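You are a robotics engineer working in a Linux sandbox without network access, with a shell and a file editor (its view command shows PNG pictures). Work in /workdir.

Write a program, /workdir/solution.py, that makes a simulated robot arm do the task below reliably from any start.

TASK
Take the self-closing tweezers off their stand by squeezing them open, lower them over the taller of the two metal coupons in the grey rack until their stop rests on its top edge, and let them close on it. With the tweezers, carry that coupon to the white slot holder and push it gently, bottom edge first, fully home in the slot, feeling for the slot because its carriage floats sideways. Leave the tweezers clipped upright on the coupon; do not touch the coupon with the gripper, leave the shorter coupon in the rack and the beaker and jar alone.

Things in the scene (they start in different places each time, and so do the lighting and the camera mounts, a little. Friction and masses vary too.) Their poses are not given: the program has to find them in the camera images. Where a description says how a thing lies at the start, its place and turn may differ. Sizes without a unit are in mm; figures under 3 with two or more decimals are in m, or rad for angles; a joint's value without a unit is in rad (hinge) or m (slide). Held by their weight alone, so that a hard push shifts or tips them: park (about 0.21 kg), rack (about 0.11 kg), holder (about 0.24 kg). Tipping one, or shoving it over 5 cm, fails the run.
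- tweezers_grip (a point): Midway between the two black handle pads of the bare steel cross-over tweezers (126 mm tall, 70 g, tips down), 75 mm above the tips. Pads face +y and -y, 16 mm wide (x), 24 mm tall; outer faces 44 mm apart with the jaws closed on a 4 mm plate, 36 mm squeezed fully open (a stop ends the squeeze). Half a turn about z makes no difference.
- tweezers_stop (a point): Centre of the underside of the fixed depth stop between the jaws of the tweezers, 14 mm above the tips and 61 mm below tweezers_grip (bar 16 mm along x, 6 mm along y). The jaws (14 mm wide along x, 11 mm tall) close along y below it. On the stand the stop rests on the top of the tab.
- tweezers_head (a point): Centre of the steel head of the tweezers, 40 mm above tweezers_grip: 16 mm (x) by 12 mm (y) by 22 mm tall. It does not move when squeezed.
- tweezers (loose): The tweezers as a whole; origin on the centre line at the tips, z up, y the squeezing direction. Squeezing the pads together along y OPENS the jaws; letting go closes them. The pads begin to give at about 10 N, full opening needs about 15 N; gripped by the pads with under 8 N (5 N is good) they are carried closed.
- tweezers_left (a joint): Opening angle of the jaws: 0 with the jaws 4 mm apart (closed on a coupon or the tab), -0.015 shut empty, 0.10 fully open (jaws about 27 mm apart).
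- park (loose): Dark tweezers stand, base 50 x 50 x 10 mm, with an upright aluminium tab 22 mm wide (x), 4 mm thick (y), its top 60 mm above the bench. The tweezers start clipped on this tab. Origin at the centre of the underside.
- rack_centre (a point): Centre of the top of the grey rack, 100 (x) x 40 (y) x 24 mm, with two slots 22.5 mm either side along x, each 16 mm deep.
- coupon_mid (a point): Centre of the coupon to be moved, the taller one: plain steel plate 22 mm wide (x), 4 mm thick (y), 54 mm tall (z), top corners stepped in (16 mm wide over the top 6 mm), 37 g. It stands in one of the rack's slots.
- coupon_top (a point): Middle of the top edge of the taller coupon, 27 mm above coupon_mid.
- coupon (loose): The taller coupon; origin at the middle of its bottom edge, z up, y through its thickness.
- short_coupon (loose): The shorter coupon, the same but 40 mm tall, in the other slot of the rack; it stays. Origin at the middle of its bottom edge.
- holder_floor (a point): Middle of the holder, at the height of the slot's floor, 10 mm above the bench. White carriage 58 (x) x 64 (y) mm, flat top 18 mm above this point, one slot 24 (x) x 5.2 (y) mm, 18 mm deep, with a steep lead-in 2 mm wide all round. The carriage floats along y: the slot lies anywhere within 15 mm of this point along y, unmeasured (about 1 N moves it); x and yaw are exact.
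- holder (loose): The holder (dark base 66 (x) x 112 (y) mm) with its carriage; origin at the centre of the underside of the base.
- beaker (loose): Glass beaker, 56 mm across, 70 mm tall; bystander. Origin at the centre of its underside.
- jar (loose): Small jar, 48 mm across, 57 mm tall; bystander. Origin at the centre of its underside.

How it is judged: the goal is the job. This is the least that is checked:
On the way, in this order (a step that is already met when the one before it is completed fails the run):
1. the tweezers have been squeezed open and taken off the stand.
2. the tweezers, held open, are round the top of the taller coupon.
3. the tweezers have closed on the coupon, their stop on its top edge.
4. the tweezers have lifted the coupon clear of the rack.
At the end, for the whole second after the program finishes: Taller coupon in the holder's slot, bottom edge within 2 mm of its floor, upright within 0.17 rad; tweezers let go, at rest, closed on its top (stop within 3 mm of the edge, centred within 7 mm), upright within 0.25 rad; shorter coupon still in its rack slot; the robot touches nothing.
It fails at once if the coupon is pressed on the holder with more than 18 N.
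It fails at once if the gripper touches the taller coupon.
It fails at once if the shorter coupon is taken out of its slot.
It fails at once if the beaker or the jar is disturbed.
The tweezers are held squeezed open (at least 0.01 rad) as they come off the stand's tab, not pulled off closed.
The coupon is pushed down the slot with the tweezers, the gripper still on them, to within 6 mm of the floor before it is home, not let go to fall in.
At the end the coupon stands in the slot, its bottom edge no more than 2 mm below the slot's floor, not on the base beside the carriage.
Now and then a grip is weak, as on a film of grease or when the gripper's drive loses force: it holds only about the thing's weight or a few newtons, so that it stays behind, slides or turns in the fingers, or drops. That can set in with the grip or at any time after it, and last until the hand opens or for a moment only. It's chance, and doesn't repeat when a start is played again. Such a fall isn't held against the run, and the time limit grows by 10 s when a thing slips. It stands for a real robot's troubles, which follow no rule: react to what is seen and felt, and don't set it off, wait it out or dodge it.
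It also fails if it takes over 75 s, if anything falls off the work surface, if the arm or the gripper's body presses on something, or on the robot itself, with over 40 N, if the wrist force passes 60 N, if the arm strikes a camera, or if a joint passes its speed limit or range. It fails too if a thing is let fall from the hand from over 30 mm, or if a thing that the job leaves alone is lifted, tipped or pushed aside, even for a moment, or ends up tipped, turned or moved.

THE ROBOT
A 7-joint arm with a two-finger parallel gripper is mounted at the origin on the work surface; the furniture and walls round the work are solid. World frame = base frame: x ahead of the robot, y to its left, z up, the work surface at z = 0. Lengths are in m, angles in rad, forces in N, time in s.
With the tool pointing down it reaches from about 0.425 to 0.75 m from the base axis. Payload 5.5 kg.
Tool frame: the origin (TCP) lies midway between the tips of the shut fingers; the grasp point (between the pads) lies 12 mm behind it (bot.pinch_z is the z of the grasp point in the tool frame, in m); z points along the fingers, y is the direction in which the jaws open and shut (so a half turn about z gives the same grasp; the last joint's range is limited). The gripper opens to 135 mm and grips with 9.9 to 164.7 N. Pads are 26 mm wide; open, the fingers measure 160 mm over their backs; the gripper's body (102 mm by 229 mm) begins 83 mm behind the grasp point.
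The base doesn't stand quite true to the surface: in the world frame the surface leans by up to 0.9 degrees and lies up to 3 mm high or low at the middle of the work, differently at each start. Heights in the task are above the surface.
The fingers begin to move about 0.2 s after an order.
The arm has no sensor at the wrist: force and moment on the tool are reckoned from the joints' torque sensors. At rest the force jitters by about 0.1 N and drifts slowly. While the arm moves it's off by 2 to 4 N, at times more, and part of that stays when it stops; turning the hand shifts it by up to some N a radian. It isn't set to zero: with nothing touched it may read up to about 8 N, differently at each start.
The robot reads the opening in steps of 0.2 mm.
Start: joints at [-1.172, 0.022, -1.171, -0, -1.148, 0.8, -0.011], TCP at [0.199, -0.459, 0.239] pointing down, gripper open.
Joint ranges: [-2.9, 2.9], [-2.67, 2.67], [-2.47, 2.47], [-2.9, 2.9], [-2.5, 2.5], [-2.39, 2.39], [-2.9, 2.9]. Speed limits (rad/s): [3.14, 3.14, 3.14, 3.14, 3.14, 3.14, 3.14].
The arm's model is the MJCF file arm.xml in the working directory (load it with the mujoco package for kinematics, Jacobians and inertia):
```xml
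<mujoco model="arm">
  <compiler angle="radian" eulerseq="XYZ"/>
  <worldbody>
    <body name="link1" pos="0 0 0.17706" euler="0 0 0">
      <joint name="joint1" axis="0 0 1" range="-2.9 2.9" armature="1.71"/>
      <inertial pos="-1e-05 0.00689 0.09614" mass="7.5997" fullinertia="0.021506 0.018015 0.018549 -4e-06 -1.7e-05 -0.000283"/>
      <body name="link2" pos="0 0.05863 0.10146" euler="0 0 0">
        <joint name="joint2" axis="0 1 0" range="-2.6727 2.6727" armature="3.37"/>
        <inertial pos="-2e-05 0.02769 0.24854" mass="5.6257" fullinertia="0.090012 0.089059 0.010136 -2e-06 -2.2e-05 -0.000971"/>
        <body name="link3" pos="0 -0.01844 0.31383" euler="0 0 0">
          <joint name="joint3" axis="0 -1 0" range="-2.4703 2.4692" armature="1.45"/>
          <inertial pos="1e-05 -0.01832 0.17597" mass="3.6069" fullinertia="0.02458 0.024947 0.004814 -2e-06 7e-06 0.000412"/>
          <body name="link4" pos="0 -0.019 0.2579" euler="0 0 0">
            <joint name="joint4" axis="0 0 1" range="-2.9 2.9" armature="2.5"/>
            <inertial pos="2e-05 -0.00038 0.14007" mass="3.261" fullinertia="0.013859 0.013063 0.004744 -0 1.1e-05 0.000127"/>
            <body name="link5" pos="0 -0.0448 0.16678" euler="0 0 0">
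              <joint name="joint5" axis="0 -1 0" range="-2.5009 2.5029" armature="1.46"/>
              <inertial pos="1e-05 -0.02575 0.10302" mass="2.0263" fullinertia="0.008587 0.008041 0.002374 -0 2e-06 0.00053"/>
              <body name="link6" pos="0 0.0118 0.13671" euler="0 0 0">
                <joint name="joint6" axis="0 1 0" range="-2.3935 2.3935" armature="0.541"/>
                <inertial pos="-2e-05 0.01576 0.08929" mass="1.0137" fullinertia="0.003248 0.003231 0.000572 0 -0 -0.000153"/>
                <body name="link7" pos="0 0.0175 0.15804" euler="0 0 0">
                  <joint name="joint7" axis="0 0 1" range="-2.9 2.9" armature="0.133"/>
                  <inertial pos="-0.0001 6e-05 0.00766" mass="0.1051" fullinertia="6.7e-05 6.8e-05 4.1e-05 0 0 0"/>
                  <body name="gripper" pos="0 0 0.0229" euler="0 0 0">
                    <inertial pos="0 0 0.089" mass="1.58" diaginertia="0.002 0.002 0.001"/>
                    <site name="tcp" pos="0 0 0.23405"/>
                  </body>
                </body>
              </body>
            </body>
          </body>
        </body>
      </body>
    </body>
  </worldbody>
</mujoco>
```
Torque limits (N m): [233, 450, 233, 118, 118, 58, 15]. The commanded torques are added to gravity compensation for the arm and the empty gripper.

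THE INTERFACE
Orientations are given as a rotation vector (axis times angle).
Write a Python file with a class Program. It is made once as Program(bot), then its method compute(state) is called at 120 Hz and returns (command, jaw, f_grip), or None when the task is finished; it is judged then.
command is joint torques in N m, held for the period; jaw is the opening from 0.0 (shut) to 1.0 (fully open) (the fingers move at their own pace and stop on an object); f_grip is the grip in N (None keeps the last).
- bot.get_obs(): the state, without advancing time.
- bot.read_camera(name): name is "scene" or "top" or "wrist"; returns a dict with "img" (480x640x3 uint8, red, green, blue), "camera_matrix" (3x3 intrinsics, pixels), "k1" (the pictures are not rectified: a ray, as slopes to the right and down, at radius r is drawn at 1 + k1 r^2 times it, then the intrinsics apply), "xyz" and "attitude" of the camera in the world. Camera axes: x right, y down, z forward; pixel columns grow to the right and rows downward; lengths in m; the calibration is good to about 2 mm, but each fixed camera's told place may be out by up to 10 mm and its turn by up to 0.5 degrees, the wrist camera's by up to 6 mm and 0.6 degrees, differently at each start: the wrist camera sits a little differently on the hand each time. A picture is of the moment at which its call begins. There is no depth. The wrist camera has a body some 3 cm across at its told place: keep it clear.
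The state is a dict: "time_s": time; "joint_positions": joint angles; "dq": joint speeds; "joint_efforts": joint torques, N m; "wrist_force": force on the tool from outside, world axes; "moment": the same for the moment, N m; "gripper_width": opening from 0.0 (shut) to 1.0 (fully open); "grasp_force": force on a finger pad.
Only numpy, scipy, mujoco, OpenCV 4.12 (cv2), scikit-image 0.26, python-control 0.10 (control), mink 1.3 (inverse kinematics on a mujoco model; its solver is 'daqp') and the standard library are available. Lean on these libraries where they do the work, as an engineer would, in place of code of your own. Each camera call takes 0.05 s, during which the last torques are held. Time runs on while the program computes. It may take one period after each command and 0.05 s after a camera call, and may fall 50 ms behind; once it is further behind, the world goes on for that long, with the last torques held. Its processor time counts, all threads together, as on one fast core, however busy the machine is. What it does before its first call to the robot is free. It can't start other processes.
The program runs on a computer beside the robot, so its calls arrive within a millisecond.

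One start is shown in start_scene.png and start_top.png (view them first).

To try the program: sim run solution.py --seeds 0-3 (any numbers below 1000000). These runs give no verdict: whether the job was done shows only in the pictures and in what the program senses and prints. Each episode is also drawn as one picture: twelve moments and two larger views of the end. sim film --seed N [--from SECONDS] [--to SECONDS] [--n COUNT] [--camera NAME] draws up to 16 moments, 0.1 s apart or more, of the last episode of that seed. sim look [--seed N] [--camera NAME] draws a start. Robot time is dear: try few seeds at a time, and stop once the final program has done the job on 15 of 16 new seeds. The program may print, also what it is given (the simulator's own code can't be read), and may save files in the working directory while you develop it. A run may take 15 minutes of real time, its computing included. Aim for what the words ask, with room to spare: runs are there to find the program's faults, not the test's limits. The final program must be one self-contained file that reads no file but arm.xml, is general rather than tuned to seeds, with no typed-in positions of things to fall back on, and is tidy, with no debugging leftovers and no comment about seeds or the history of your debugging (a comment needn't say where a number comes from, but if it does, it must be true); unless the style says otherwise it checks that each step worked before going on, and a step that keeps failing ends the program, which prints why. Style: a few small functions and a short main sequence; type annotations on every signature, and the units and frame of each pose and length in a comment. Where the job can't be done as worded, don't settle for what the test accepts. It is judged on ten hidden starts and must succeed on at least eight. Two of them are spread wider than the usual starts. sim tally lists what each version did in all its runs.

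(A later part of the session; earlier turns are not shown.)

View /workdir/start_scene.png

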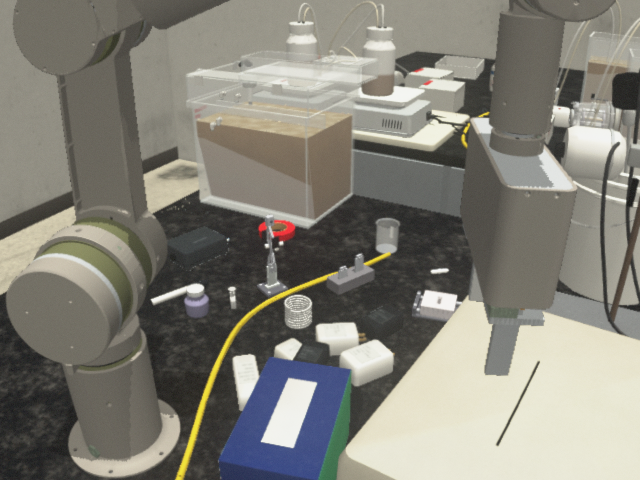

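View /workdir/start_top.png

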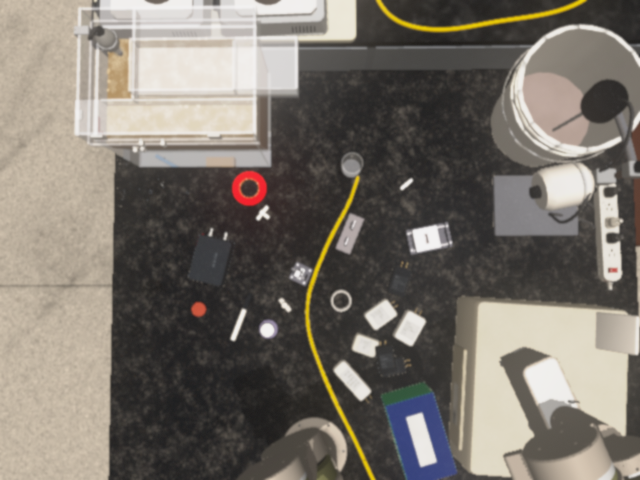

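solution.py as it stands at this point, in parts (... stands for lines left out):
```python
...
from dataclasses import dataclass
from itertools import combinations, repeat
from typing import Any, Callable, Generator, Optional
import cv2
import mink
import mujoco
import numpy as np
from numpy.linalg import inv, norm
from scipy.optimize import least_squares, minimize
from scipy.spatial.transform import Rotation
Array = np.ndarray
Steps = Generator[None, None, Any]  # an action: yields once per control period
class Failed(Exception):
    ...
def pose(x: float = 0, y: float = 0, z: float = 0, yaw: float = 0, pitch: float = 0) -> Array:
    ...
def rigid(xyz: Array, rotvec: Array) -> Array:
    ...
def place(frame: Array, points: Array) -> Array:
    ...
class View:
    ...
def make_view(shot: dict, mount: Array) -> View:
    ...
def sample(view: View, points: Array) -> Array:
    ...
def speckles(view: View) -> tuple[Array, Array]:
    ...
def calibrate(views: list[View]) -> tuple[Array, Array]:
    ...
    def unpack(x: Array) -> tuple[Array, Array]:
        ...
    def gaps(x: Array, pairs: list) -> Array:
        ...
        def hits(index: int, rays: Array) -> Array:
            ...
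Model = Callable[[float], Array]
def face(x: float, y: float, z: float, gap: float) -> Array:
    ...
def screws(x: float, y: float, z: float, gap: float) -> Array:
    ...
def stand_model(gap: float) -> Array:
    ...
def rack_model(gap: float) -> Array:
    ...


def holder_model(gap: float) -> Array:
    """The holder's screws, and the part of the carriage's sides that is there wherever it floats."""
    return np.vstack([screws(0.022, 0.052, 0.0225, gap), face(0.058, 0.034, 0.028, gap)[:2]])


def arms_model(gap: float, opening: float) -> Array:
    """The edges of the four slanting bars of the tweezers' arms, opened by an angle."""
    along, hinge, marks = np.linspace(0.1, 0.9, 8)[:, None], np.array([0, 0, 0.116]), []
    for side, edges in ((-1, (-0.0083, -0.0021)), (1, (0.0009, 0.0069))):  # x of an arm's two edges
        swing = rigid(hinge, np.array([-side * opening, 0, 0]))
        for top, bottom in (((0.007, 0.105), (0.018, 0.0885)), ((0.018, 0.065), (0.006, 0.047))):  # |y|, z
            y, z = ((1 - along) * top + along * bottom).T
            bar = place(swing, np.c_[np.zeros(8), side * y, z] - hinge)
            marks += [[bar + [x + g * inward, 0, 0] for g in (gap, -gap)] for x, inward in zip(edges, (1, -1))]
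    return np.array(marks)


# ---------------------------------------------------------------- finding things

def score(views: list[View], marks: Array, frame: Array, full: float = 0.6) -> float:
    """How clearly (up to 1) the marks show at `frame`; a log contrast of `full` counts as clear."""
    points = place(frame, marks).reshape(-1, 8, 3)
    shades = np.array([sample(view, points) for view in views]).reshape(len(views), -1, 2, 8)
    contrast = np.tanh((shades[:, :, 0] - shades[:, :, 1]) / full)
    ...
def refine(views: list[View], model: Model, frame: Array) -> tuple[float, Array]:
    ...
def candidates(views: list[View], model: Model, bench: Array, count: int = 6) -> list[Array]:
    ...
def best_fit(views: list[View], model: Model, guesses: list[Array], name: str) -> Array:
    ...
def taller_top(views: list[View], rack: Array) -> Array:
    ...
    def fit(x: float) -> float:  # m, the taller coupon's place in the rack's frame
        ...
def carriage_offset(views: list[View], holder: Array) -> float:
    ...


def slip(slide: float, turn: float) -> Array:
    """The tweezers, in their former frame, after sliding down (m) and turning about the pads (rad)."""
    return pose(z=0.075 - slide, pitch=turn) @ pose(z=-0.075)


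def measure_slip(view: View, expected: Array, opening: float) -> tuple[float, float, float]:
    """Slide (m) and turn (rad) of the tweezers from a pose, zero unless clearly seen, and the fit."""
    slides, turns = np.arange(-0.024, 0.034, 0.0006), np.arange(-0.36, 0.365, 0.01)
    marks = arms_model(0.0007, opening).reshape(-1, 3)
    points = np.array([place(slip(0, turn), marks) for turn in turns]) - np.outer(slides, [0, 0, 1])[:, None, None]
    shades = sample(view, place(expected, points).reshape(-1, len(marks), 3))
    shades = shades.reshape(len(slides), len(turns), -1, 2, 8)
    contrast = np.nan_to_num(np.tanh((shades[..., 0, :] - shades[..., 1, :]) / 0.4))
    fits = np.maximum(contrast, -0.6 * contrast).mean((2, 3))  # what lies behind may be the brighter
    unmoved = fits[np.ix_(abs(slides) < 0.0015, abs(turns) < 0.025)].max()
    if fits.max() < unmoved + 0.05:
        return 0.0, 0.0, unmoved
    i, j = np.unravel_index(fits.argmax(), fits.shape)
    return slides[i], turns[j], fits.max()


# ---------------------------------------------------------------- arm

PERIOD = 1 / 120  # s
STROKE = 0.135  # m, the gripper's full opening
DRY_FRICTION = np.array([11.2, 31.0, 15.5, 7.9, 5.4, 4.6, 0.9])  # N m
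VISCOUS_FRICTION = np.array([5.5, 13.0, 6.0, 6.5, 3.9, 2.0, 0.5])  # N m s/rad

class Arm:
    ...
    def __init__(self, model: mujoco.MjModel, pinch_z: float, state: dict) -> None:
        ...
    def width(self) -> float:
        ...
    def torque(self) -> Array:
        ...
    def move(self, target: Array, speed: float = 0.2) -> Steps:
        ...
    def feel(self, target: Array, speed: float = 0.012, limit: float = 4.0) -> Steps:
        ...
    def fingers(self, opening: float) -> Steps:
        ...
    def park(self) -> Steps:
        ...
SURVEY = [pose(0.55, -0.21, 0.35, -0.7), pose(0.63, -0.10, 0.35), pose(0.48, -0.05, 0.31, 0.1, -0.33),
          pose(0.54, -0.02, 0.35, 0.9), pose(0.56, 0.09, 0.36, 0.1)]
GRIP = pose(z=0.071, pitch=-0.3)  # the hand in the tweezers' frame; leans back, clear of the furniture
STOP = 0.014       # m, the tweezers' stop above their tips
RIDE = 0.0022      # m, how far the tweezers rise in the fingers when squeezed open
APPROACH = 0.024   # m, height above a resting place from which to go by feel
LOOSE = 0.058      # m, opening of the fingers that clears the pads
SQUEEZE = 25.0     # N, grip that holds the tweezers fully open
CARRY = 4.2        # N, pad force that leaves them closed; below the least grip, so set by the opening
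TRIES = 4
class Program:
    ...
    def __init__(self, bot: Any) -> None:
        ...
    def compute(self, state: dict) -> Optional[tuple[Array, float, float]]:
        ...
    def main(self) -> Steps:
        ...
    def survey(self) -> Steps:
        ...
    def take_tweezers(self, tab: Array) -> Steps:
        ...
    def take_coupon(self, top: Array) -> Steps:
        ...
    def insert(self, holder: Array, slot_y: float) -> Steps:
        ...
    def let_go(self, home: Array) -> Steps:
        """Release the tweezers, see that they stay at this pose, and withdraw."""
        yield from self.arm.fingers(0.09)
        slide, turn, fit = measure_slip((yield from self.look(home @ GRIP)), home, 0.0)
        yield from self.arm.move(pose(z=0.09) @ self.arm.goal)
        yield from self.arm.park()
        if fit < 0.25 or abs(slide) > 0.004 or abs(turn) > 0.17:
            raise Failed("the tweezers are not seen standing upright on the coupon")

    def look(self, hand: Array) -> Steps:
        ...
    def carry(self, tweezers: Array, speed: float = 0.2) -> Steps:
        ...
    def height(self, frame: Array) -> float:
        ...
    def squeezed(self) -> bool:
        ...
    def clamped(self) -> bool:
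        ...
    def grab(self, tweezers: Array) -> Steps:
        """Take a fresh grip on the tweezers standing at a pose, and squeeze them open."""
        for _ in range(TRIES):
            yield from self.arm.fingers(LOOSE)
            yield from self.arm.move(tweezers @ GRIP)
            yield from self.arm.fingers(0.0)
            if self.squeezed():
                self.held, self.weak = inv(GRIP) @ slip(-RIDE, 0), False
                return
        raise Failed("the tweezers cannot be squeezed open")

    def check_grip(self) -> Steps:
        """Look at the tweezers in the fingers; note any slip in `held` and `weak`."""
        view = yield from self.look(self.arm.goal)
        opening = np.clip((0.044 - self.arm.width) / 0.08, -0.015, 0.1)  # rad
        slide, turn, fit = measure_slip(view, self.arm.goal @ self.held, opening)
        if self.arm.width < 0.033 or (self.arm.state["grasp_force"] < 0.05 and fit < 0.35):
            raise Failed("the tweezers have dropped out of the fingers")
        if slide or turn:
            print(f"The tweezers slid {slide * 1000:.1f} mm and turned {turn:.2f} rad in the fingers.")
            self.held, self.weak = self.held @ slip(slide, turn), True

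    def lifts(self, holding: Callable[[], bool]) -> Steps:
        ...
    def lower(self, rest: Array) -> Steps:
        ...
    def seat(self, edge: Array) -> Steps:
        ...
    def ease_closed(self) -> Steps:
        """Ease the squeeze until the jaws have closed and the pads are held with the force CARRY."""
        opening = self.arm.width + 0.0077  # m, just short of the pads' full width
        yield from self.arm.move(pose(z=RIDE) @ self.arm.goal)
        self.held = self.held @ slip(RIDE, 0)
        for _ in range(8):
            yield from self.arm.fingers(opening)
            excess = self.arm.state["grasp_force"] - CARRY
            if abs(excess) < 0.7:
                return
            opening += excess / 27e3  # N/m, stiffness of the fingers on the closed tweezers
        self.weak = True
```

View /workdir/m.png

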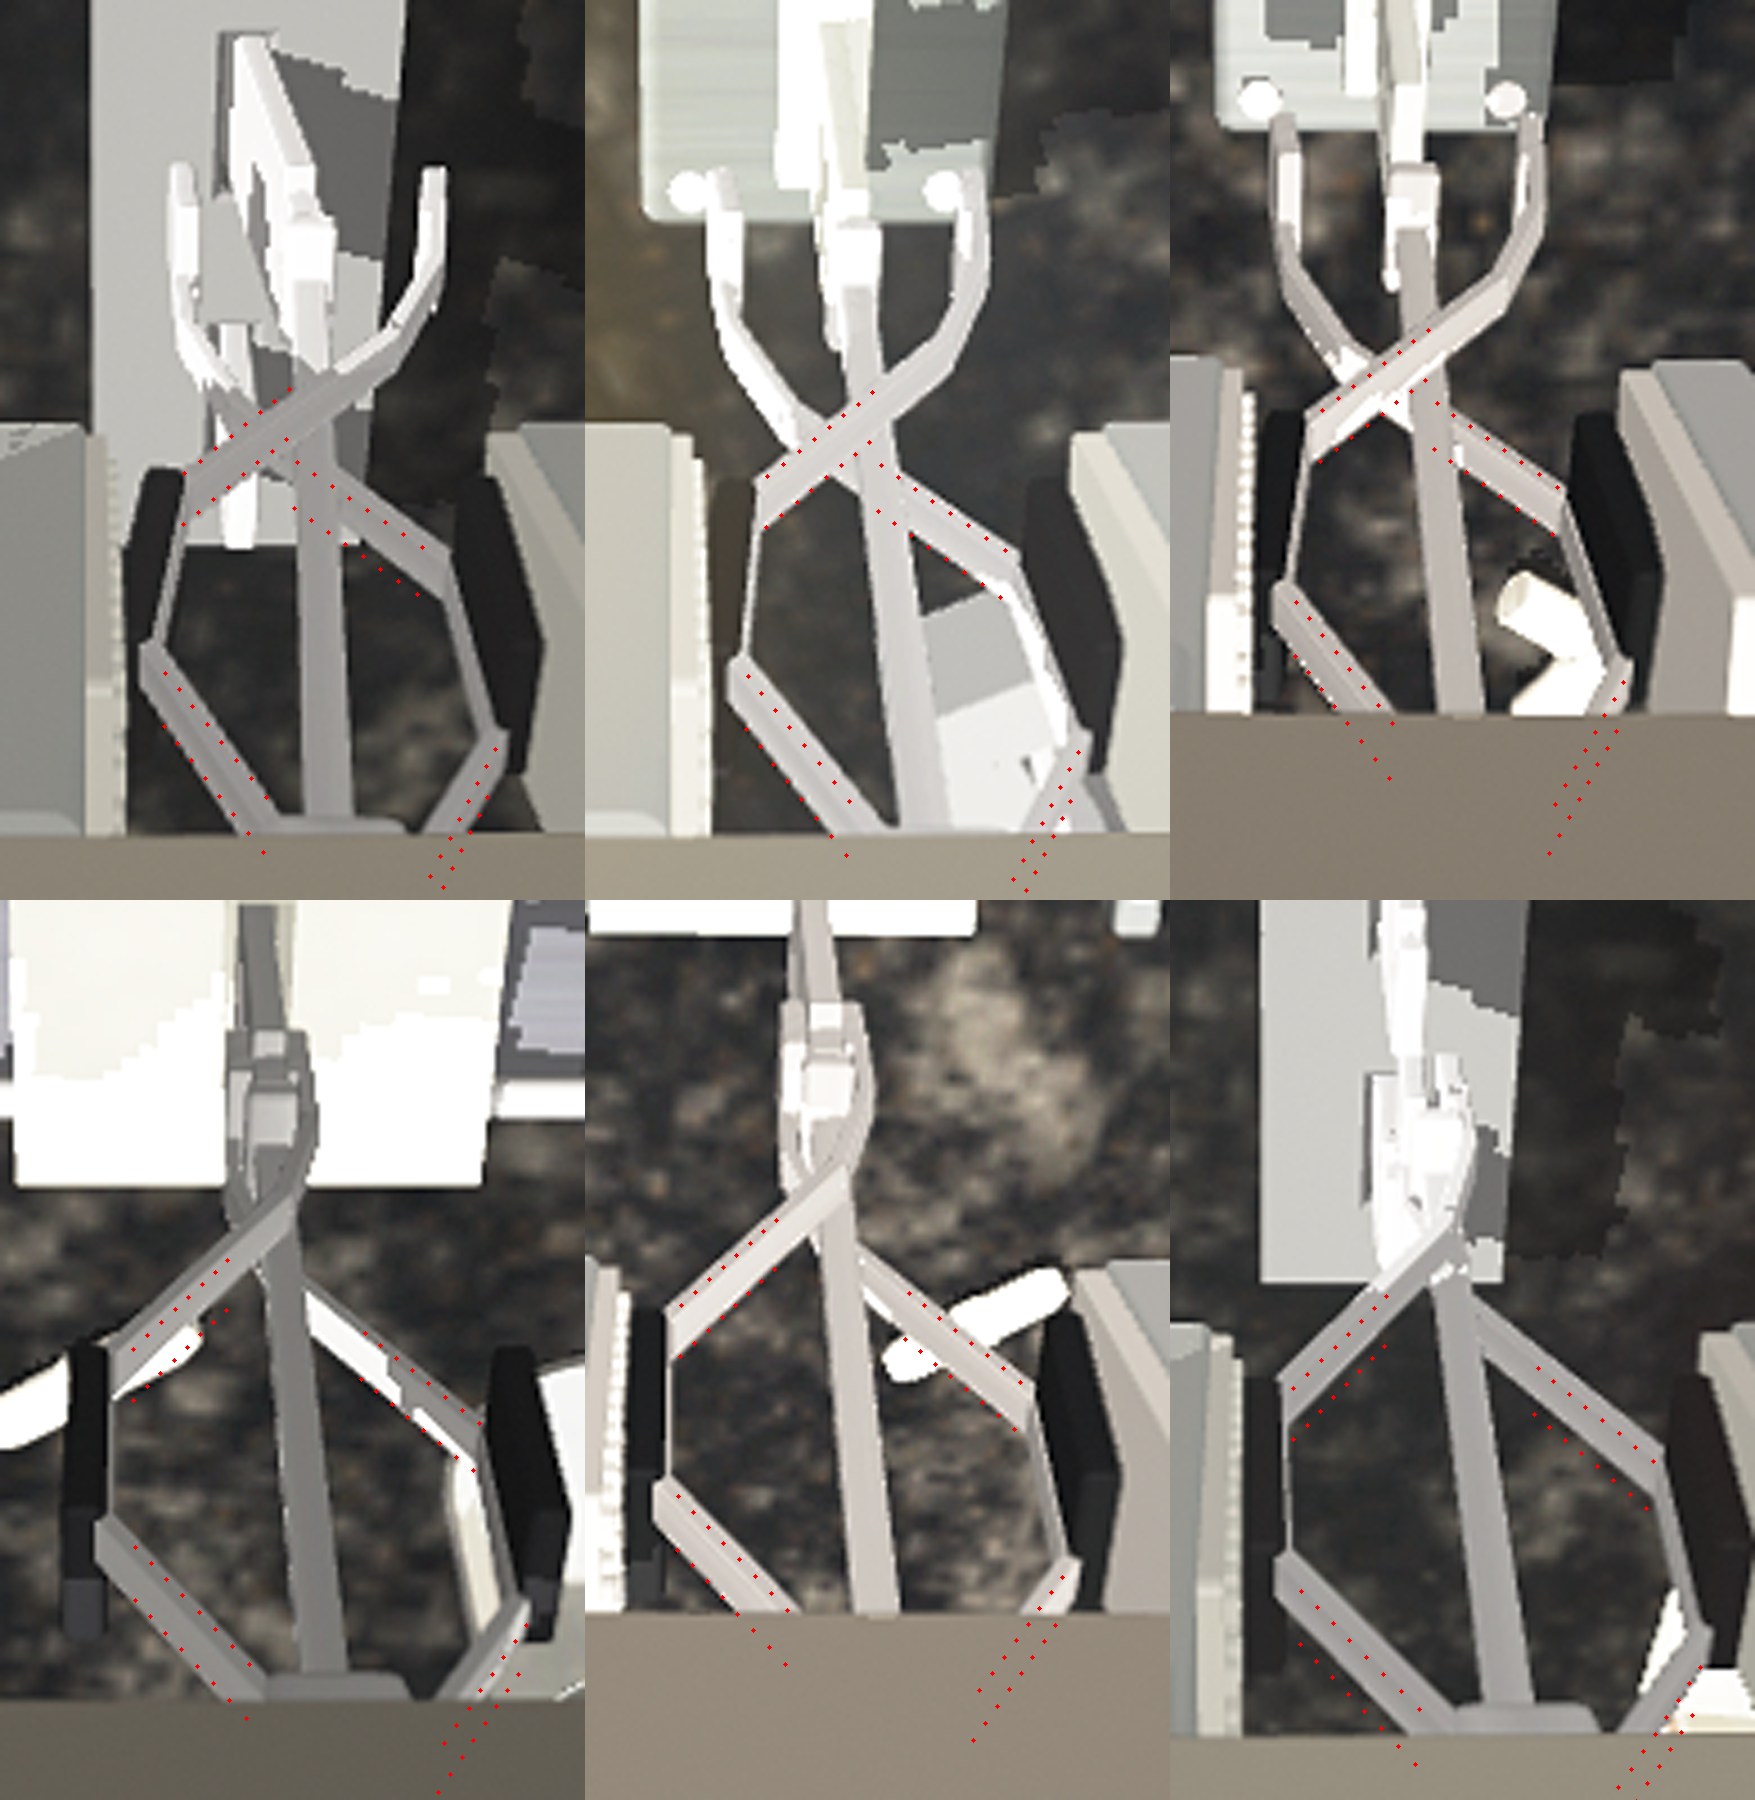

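```bash
cd /workdir; cat > dev/geo3.py <<'E'
import sys,pickle;sys.path.insert(0,'.')
from solution import *
np.set_printoptions(precision=2,suppress=True,linewidth=160)
items=[]
for n,ks in((13,range(6)),(14,(2,3)),(15,(2,3,4,5,6,7,8,12))):
    D=pickle.load(open(f'data/r{n}.pkl','rb'))
    for k in ks:
        i,e,o,r=D['slips'][k];items.append((make_view(D['pics'][i],D['mount']),e,o))
def bar(gap,o,side,x0,x1,y0,z0,y1,z1):
    along=np.linspace(0,1,8)[:,None];hinge=np.array([0,0,.116]);y,z=((1-along)*[y0,z0]+along*[y1,z1]).T
    b=place(rigid(hinge,np.array([-side*o,0,0])),np.c_[np.zeros(8),side*y,z]-hinge)
    return np.array([[b+[x+g*d,0,0] for g in(gap,-gap)] for x,d in((x0,1),(x1,-1))])
for side,p in((-1,[-8.3,-2.1,10,100.5,17,90]),(1,[.9,6.9,12,97.5,17,90]),(-1,[-8.3,-2.1,17,63.5,2,41]),(1,[.9,6.9,17,63.5,8,50])):
    p=np.array(p)
    def f(v,gap):
        q=p.copy();q[:2]=v[:2];q[3]+=v[2];q[5]-=v[2];t=0
        for vw,e,o in items:
            s=sample(vw,place(e,bar(gap,o,side,*q/1e3)).reshape(-1,8,3)).reshape(2,2,8);t+=np.nan_to_num(np.tanh((s[:,0]-s[:,1])/1.)).mean()
        return -t/len(items)
    x=np.r_[p[:2],0]
    for gap in(.0015,.0008):x=minimize(f,x,args=(gap,),method='Nelder-Mead',options=dict(initial_simplex=x+np.eye(4,3,-1),xatol=.03)).x
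    print(side,p,x,f(x,.0008),f(np.r_[p[:2],0],.0008))
E
python dev/geo3.py
```

```text
-1 [ -8.3  -2.1  10.  100.5  17.   90. ] [-9.81 -1.82  0.09] -0.5098508 -0.30032828
1 [ 0.9  6.9 12.  97.5 17.  90. ] [-3.36  5.32 -1.42] -0.20323427 -0.048062075
-1 [-8.3 -2.1 17.  63.5  2.  41. ] [-7.32 -2.13  0.13] -0.4115811 -0.3589955
1 [ 0.9  6.9 17.  63.5  8.  50. ] [0.12 6.9  0.03] -0.4890951 -0.43006575
```

```bash
cd /workdir; python - <<'E'
s=open('solution.py').read()
a=s.index('def arms_model');b=s.index('# ---------------------------------------------------------------- finding things')
s=s[:a]+'''def bars_model(opening: float, gap: float = 0.0009) -> Array:
    """Both edges of the four slanting bars of the tweezers' arms, as the wrist camera sees them held."""
    bars = [(-0.0098, -0.0018, [-0.010, 0.1006], [-0.017, 0.0899]),  # m: x of the edges, y and z of the ends
            (-0.0034, 0.0053, [0.012, 0.0961], [0.017, 0.0914]),
            (-0.0073, -0.0021, [-0.017, 0.0636], [-0.002, 0.0409]),
            (0.0001, 0.0069, [0.017, 0.0635], [0.008, 0.0500])]
    hinge, marks = np.array([0, 0, 0.116]), []
    for near, far, top, bottom in bars:
        swing = rigid(hinge, np.array([-np.sign(top[0]) * opening, 0, 0]))  # opening in rad
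        line = place(swing, np.linspace([0, *top], [0, *bottom], 8) - hinge)
        marks += [[line + [x + g, 0, 0] for g in (inward, -inward)] for x, inward in ((near, gap), (far, -gap))]
    return np.array(marks)


'''+s[b:]
a=s.index('def slip(');b=s.index('# ---------------------------------------------------------------- arm')
s=s[:a]+'''def slip(slide: float, turn: float = 0, roll: float = 0) -> Array:
    """The tweezers in their former frame after a slide down (m), a turn about y and a roll about x (rad)."""
    return (pose(z=0.075 - slide, pitch=turn) @ rigid(np.array([0, 0, 0.012]), np.array([roll, 0, 0]))
            @ pose(z=-0.087))


def measure_slip(view: View, expected: Array, opening: float) -> tuple[float, float, float]:
    """Slide (m) and turn (rad) of the tweezers from a pose, zero unless clearly seen, and the fit."""
    slides, turns = np.arange(-0.021, 0.032, 0.00075), np.linspace(-0.3, 0.3, 41)
    marks, drops = bars_model(opening).reshape(-1, 3), np.outer(slides, [0, 0, 1])[:, None, None]
    fits = np.zeros((len(slides), len(turns)))
    for roll in np.linspace(-0.09, 0.09, 7):
        points = np.array([place(slip(0, turn, roll), marks) for turn in turns]) - drops
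        shades = sample(view, place(expected, points).reshape(-1, len(marks), 3)).reshape(*fits.shape, 4, 2, 2, 8)
        edges = np.nan_to_num(np.tanh((shades[..., 0, :] - shades[..., 1, :]) / 0.3))
        both = np.maximum(edges.min(-2), -edges.max(-2))  # a bar is brighter, or darker, than both its sides
        fits = np.maximum(fits, both.clip(0).mean((2, 3)) - 0.3 * abs(turns) - 0.3 * abs(roll))
    unmoved = fits[np.ix_(abs(slides) < 0.002, abs(turns) < 0.02)].max()
    if fits.max() < unmoved + 0.1:
        return 0.0, 0.0, unmoved
    i, j = np.unravel_index(fits.argmax(), fits.shape)
    return slides[i], turns[j], fits.max()


'''+s[b:]
s=s.replace("slip(-RIDE, 0)","slip(-RIDE)").replace("slip(RIDE, 0)","slip(RIDE)")
open('solution.py','w').write(s)
E
cat > dev/ts.py <<'E'
import sys,pickle,time;sys.path.insert(0,'.')
import solution as S;from solution import *
src=open('solution.py').read();a=src.index('def measure_slip');b=src.index('    unmoved = fits[');exec(src[a:b].replace('measure_slip','grid')+'    return slides,turns,fits\n')
for n in eval(sys.argv[1]):
    D=pickle.load(open(f'data/r{n}.pkl','rb'));out=[]
    for i,e,o,r in D['slips']:
        v=make_view(D['pics'][i],D['mount']);t=time.time();sl,tu,f=grid(v,e,o);t=time.time()-t;a,b=np.unravel_index(f.argmax(),f.shape)
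        un=f[np.ix_(abs(sl)<.002,abs(tu)<.02)].max();g=f.copy();g[np.ix_(abs(sl-sl[a])<.004,abs(tu-tu[b])<.07)]=0
        print(n,i,f'o={o:.2f} {sl[a]*1e3:5.1f} {tu[b]:5.2f} best {f.max():.2f} unmoved {un:.2f} other {g.max():.2f}   was {r[0]*1e3:.1f} {r[1]:.2f}')
    print('empty',[round(grid(make_view(p,D['mount']),p['goal']@inv(GRIP),0)[2].max(),2) for p in D['pics'][:6]],t)
E
python dev/ts.py 13,14,15
```

```text
13 7 o=0.10   0.8  0.00 best 0.51 unmoved 0.51 other 0.39   was 0.0 0.00
13 8 o=0.10   0.8 -0.02 best 0.50 unmoved 0.50 other 0.36   was 0.0 0.00
13 9 o=0.10   0.8  0.02 best 0.37 unmoved 0.37 other 0.28   was 0.0 0.00
13 10 o=0.00   0.0  0.02 best 0.53 unmoved 0.53 other 0.37   was 0.0 0.00
13 11 o=0.00   0.8  0.00 best 0.42 unmoved 0.42 other 0.26   was 0.0 0.00
13 12 o=0.00   0.8  0.00 best 0.58 unmoved 0.58 other 0.46   was 0.0 0.00
13 13 o=0.00   0.8  0.00 best 0.59 unmoved 0.59 other 0.45   was 0.0 0.00
empty [np.float64(0.28), np.float64(0.27), np.float64(0.29), np.float64(0.22), np.float64(0.31), np.float64(0.23)] 0.7070343494415283
14 7 o=0.00   2.3  0.02 best 0.47 unmoved 0.41 other 0.36   was 3.6 -0.02
14 8 o=-0.00  -5.2  0.00 best 0.40 unmoved 0.23 other 0.28   was -4.8 -0.02
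14 9 o=0.10   1.5 -0.02 best 0.44 unmoved 0.44 other 0.31   was 0.0 0.00
14 10 o=0.10   0.8  0.00 best 0.37 unmoved 0.37 other 0.30   was 0.0 0.00
14 11 o=-0.01   2.3  0.00 best 0.53 unmoved 0.42 other 0.40   was 3.6 0.00
14 12 o=-0.01  -0.7  0.00 best 0.58 unmoved 0.58 other 0.40   was 0.0 0.00
14 13 o=0.10   0.8  0.02 best 0.47 unmoved 0.47 other 0.28   was -1.2 -0.34
14 14 o=0.10  19.5  0.06 best 0.21 unmoved 0.12 other 0.19   was 0.0 0.00
empty [np.float64(0.16), np.float64(0.2), np.float64(0.25), np.float64(0.13), np.float64(0.22), np.float64(0.14)] 0.7271349430084229
15 7 o=0.09  10.5 -0.06 best 0.42 unmoved 0.22 other 0.41   was 4.2 0.11
15 8 o=0.09  -0.7  0.04 best 0.58 unmoved 0.52 other 0.39   was 0.0 0.00
15 9 o=0.10   0.0  0.00 best 0.55 unmoved 0.55 other 0.40   was 0.0 0.00
15 10 o=0.10   0.0 -0.02 best 0.53 unmoved 0.53 other 0.41   was 0.0 0.00
15 11 o=0.10   0.0 -0.02 best 0.70 unmoved 0.70 other 0.40   was 0.0 0.00
15 12 o=0.10   0.0  0.00 best 0.74 unmoved 0.74 other 0.43   was 0.0 0.00
15 13 o=0.00   0.0  0.00 best 0.81 unmoved 0.81 other 0.51   was 0.0 0.00
15 14 o=0.00  -0.7 -0.02 best 0.59 unmoved 0.59 other 0.39   was 0.0 0.00
15 15 o=0.00   0.0  0.02 best 0.60 unmoved 0.60 other 0.37   was 0.0 0.00
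15 16 o=0.00   0.0  0.02 best 0.60 unmoved 0.60 other 0.35   was 0.0 0.00
15 17 o=0.00   0.0  0.03 best 0.62 unmoved 0.61 other 0.36   was 0.0 0.00
15 18 o=0.00   0.0  0.02 best 0.61 unmoved 0.61 other 0.36   was 0.0 0.00
15 19 o=0.00   0.0  0.02 best 0.61 unmoved 0.61 other 0.35   was 0.0 0.00
15 20 o=0.00   0.0  0.02 best 0.59 unmoved 0.59 other 0.33   was 0.0 0.00
15 21 o=0.00   0.0  0.03 best 0.64 unmoved 0.63 other 0.42   was 0.0 0.00
15 22 o=0.00   0.0  0.03 best 0.66 unmoved 0.64 other 0.41   was 0.0 0.00
15 23 o=0.00   0.0  0.02 best 0.54 unmoved 0.54 other 0.33   was 0.0 0.00
15 24 o=0.00   0.0  0.02 best 0.52 unmoved 0.52 other 0.31   was 0.0 0.00
15 25 o=0.00  -0.7  0.00 best 0.57 unmoved 0.57 other 0.35   was 0.0 0.00
15 26 o=0.00   0.0  0.03 best 0.51 unmoved 0.50 other 0.33   was 7.2 -0.17
empty [np.float64(0.24), np.float64(0.28), np.float64(0.3), np.float64(0.23), np.float64(0.29), np.float64(0.18)] 0.7232198715209961
```

```bash
cd /workdir; cat > dev/collect.py <<'E'

_Q=Program
class Program(_Q):
    def series(s,T,rng):
        a=s.arm
        for k in range(9):
            sl=rng.uniform(-.008,.016);tu=rng.uniform(-.2,.2)*(k%3>0)
            yield from a.fingers(0.05);H=T@inv(slip(sl,tu))@GRIP
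            yield from s.look(H);s.pics[-1].update(truth=(sl,tu,0.0),exp=H@inv(GRIP))
            yield from a.fingers(0.0);yield from s.look(a.goal);s.pics[-1].update(truth=(sl,tu,(0.044-a.width)/.08),exp=H@inv(GRIP)@slip(-RIDE))
            yield from a.fingers(0.0445)
    def main(s):
        tab,top,h,y=yield from s.survey();rng=np.random.default_rng(int(tab[0,3]*1e4))
        yield from s.grab(tab@pose(z=-STOP));yield from s.series(tab@pose(z=-STOP),rng)
        yield from s.take_tweezers(tab);yield from s.carry(top@pose(z=.028));yield from s.seat(top)
        yield from s.series(top@pose(z=-STOP),rng)
E
sed -i 's/def check_grip(self) -> Steps:/def check_grip(self) -> Steps:/' solution.py; cat solution.py dev/logger.py dev/collect.py > dev/co.py; sim run dev/co.py --seeds 22-23
```

```text
seed 22: ran (62.52 s, 1.85 s of it while the program computed)
  peaks (forces smoothed over 0.04 s; joint_speed as a share of its limit): {'wrist_N': 11.44, 'joint_speed': 0.66}
  printed:
    t=41.2 lower True 0.18 F 24.92
    saved r17 slipfits [0.53 0.54]
seed 23: ran (60.48 s, 1.74 s of it while the program computed)
  peaks (forces smoothed over 0.04 s; joint_speed as a share of its limit): {'wrist_N': 11.99, 'joint_speed': 0.78}
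  printed:
    t=39.2 lower True -0.22 F 24.92
    saved r16 slipfits [0.48 0.18]
seed 22 drawn, picture: /workdir/pics/film_21_22.png
seed 23 drawn, picture: /workdir/pics/film_21_23.png
2 run
```

```bash
cd /workdir; cat > dev/ov2.py <<'E'
import sys,pickle;sys.path.insert(0,'.')
from solution import *
def px(v,P):
    l=place(inv(v.camera),P);s=l[...,:2]/l[...,2:];s=s*(1+v.k1*(s**2).sum(-1,keepdims=True));return s*v.matrix[0,0]+v.matrix[:2,2]
T=[]
for n in (16,17):
    D=pickle.load(open(f'data/r{n}.pkl','rb'));P=[p for p in D['pics'] if 'truth' in p]
    for p in P[2:6]+P[14:18]+P[20:24]+P[32:36]:
        v=make_view(p,D['mount']);sl,tu,o=p['truth']
        im=cv2.resize(p['img'][190:390,300:430,::-1],None,fx=1.9,fy=1.9,interpolation=cv2.INTER_CUBIC)
        for q in px(v,place(p['exp']@slip(sl,tu),bars_model(o,0)[:,0].reshape(-1,3))):cv2.circle(im,tuple(((q-[300,190]+.5)*1.9).astype(int).tolist()),1,(0,0,255),-1)
        cv2.putText(im,f'{sl*1e3:.0f} {tu:.2f}',(5,370),0,.6,(0,255,0),2);T.append(im)
cv2.imwrite('m.png',np.vstack([np.hstack(T[i:i+8]) for i in range(0,32,8)]))
E
python dev/ov2.py
```

View /workdir/m.png

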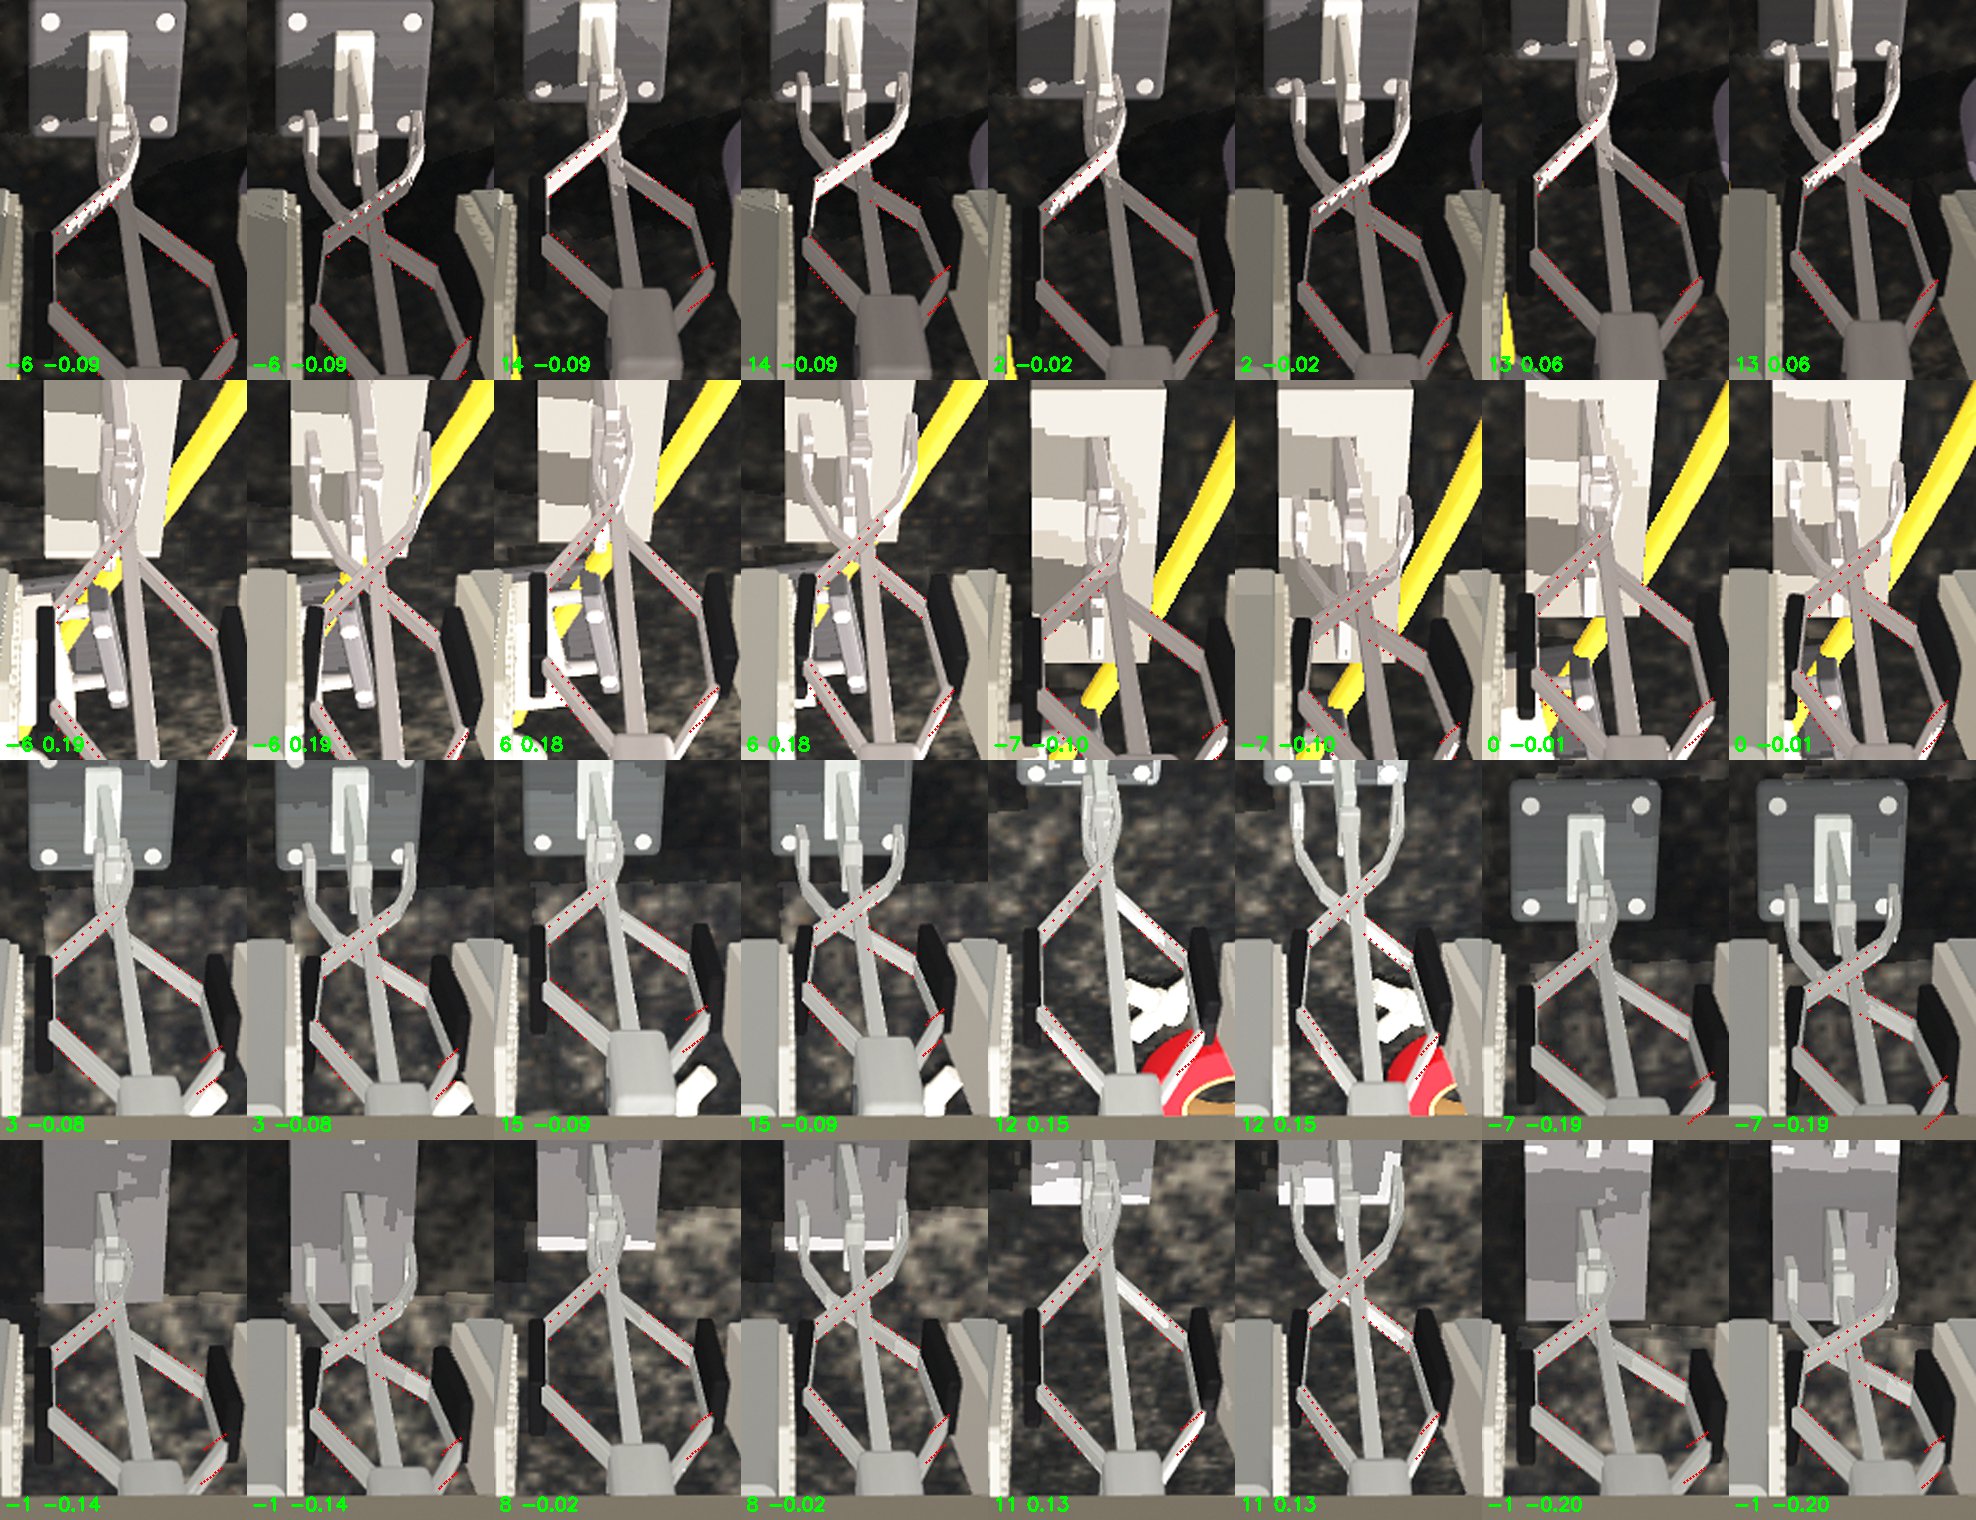

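```bash
cd /workdir; cat > dev/geo4.py <<'E'
import sys,pickle;sys.path.insert(0,'.')
from solution import *
np.set_printoptions(precision=2,suppress=True,linewidth=160)
items=[]
for n in (16,17):
    D=pickle.load(open(f'data/r{n}.pkl','rb'))
    for p in D['pics']:
        if 'truth' in p: sl,tu,o=p['truth'];items.append((make_view(p,D['mount']),p['exp'],o,sl,tu))
for n,ks in((13,range(7)),(14,(2,3,6)),(15,(2,3,4,5,6,7,8,12,19))):
    D=pickle.load(open(f'data/r{n}.pkl','rb'))
    for k in ks:
        i,e,o,r=D['slips'][k];items.append((make_view(D['pics'][i],D['mount']),e,o,0,0))
def edge(gap,o,x,y0,z0,y1,z1,d):
    hinge=np.array([0,0,.116]);l=place(rigid(hinge,np.array([-np.sign(y0)*o,0,0])),np.linspace([x,y0,z0],[x,y1,z1],8)-hinge)
    return np.array([l+[0,g*d,0] for g in(gap,-gap)])
if __name__=='__main__':
  Ts=[e@slip(sl,tu) for v,e,o,sl,tu in items]
  for p,d in (([-8,-9,100,-16,90],-1),([-2,-9,104,-16,93],1),([2,9,99,15,90],1),([8,10,103,17,92],-1),([-7.5,-16,62,-3,42],1),([-2,-16,62,-3,43],-1),([2,16,60,7,47],-1),([7,16,62,7,48.5],1)):
    p=np.array(p,float)
    def f(v,gap):
        q=p.copy();q[[0,2,4]]=v;t=0
        for (vw,e,o,_,_),T in zip(items,Ts):
            s=sample(vw,place(T,edge(gap,o,*q/1e3,d)));t+=np.nan_to_num(np.tanh((s[0]-s[1])/1.)).mean()
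        return -t/len(items)
    x=p[[0,2,4]]
    for gap in(.0015,.0006,.0006):x=minimize(f,x,args=(gap,),method='Nelder-Mead',options=dict(initial_simplex=x+np.eye(4,3,-1)*1.5,xatol=.05)).x
    p[[0,2,4]]=x;print(p,d,f(x,.0006))
E
python dev/geo4.py
```

```text
[ -6.83  -9.    98.7  -16.    87.9 ] -1 -0.57706046
[ -2.13  -9.   102.06 -16.    91.46] 1 -0.46984428
[ 0.39  9.   98.96 15.   90.32] 1 -0.36293197
[ -2.99  10.   106.38  17.    93.49] -1 -0.25814858
[ -7.87 -16.    59.81  -3.    40.34] 1 -0.3602717
[ -2.93 -16.    62.86  -3.    43.33] -1 -0.4305863
[ 0.77 16.   60.75  7.   47.13] -1 -0.53630847
[ 5.86 16.   63.6   7.   49.76] 1 -0.5457435
```

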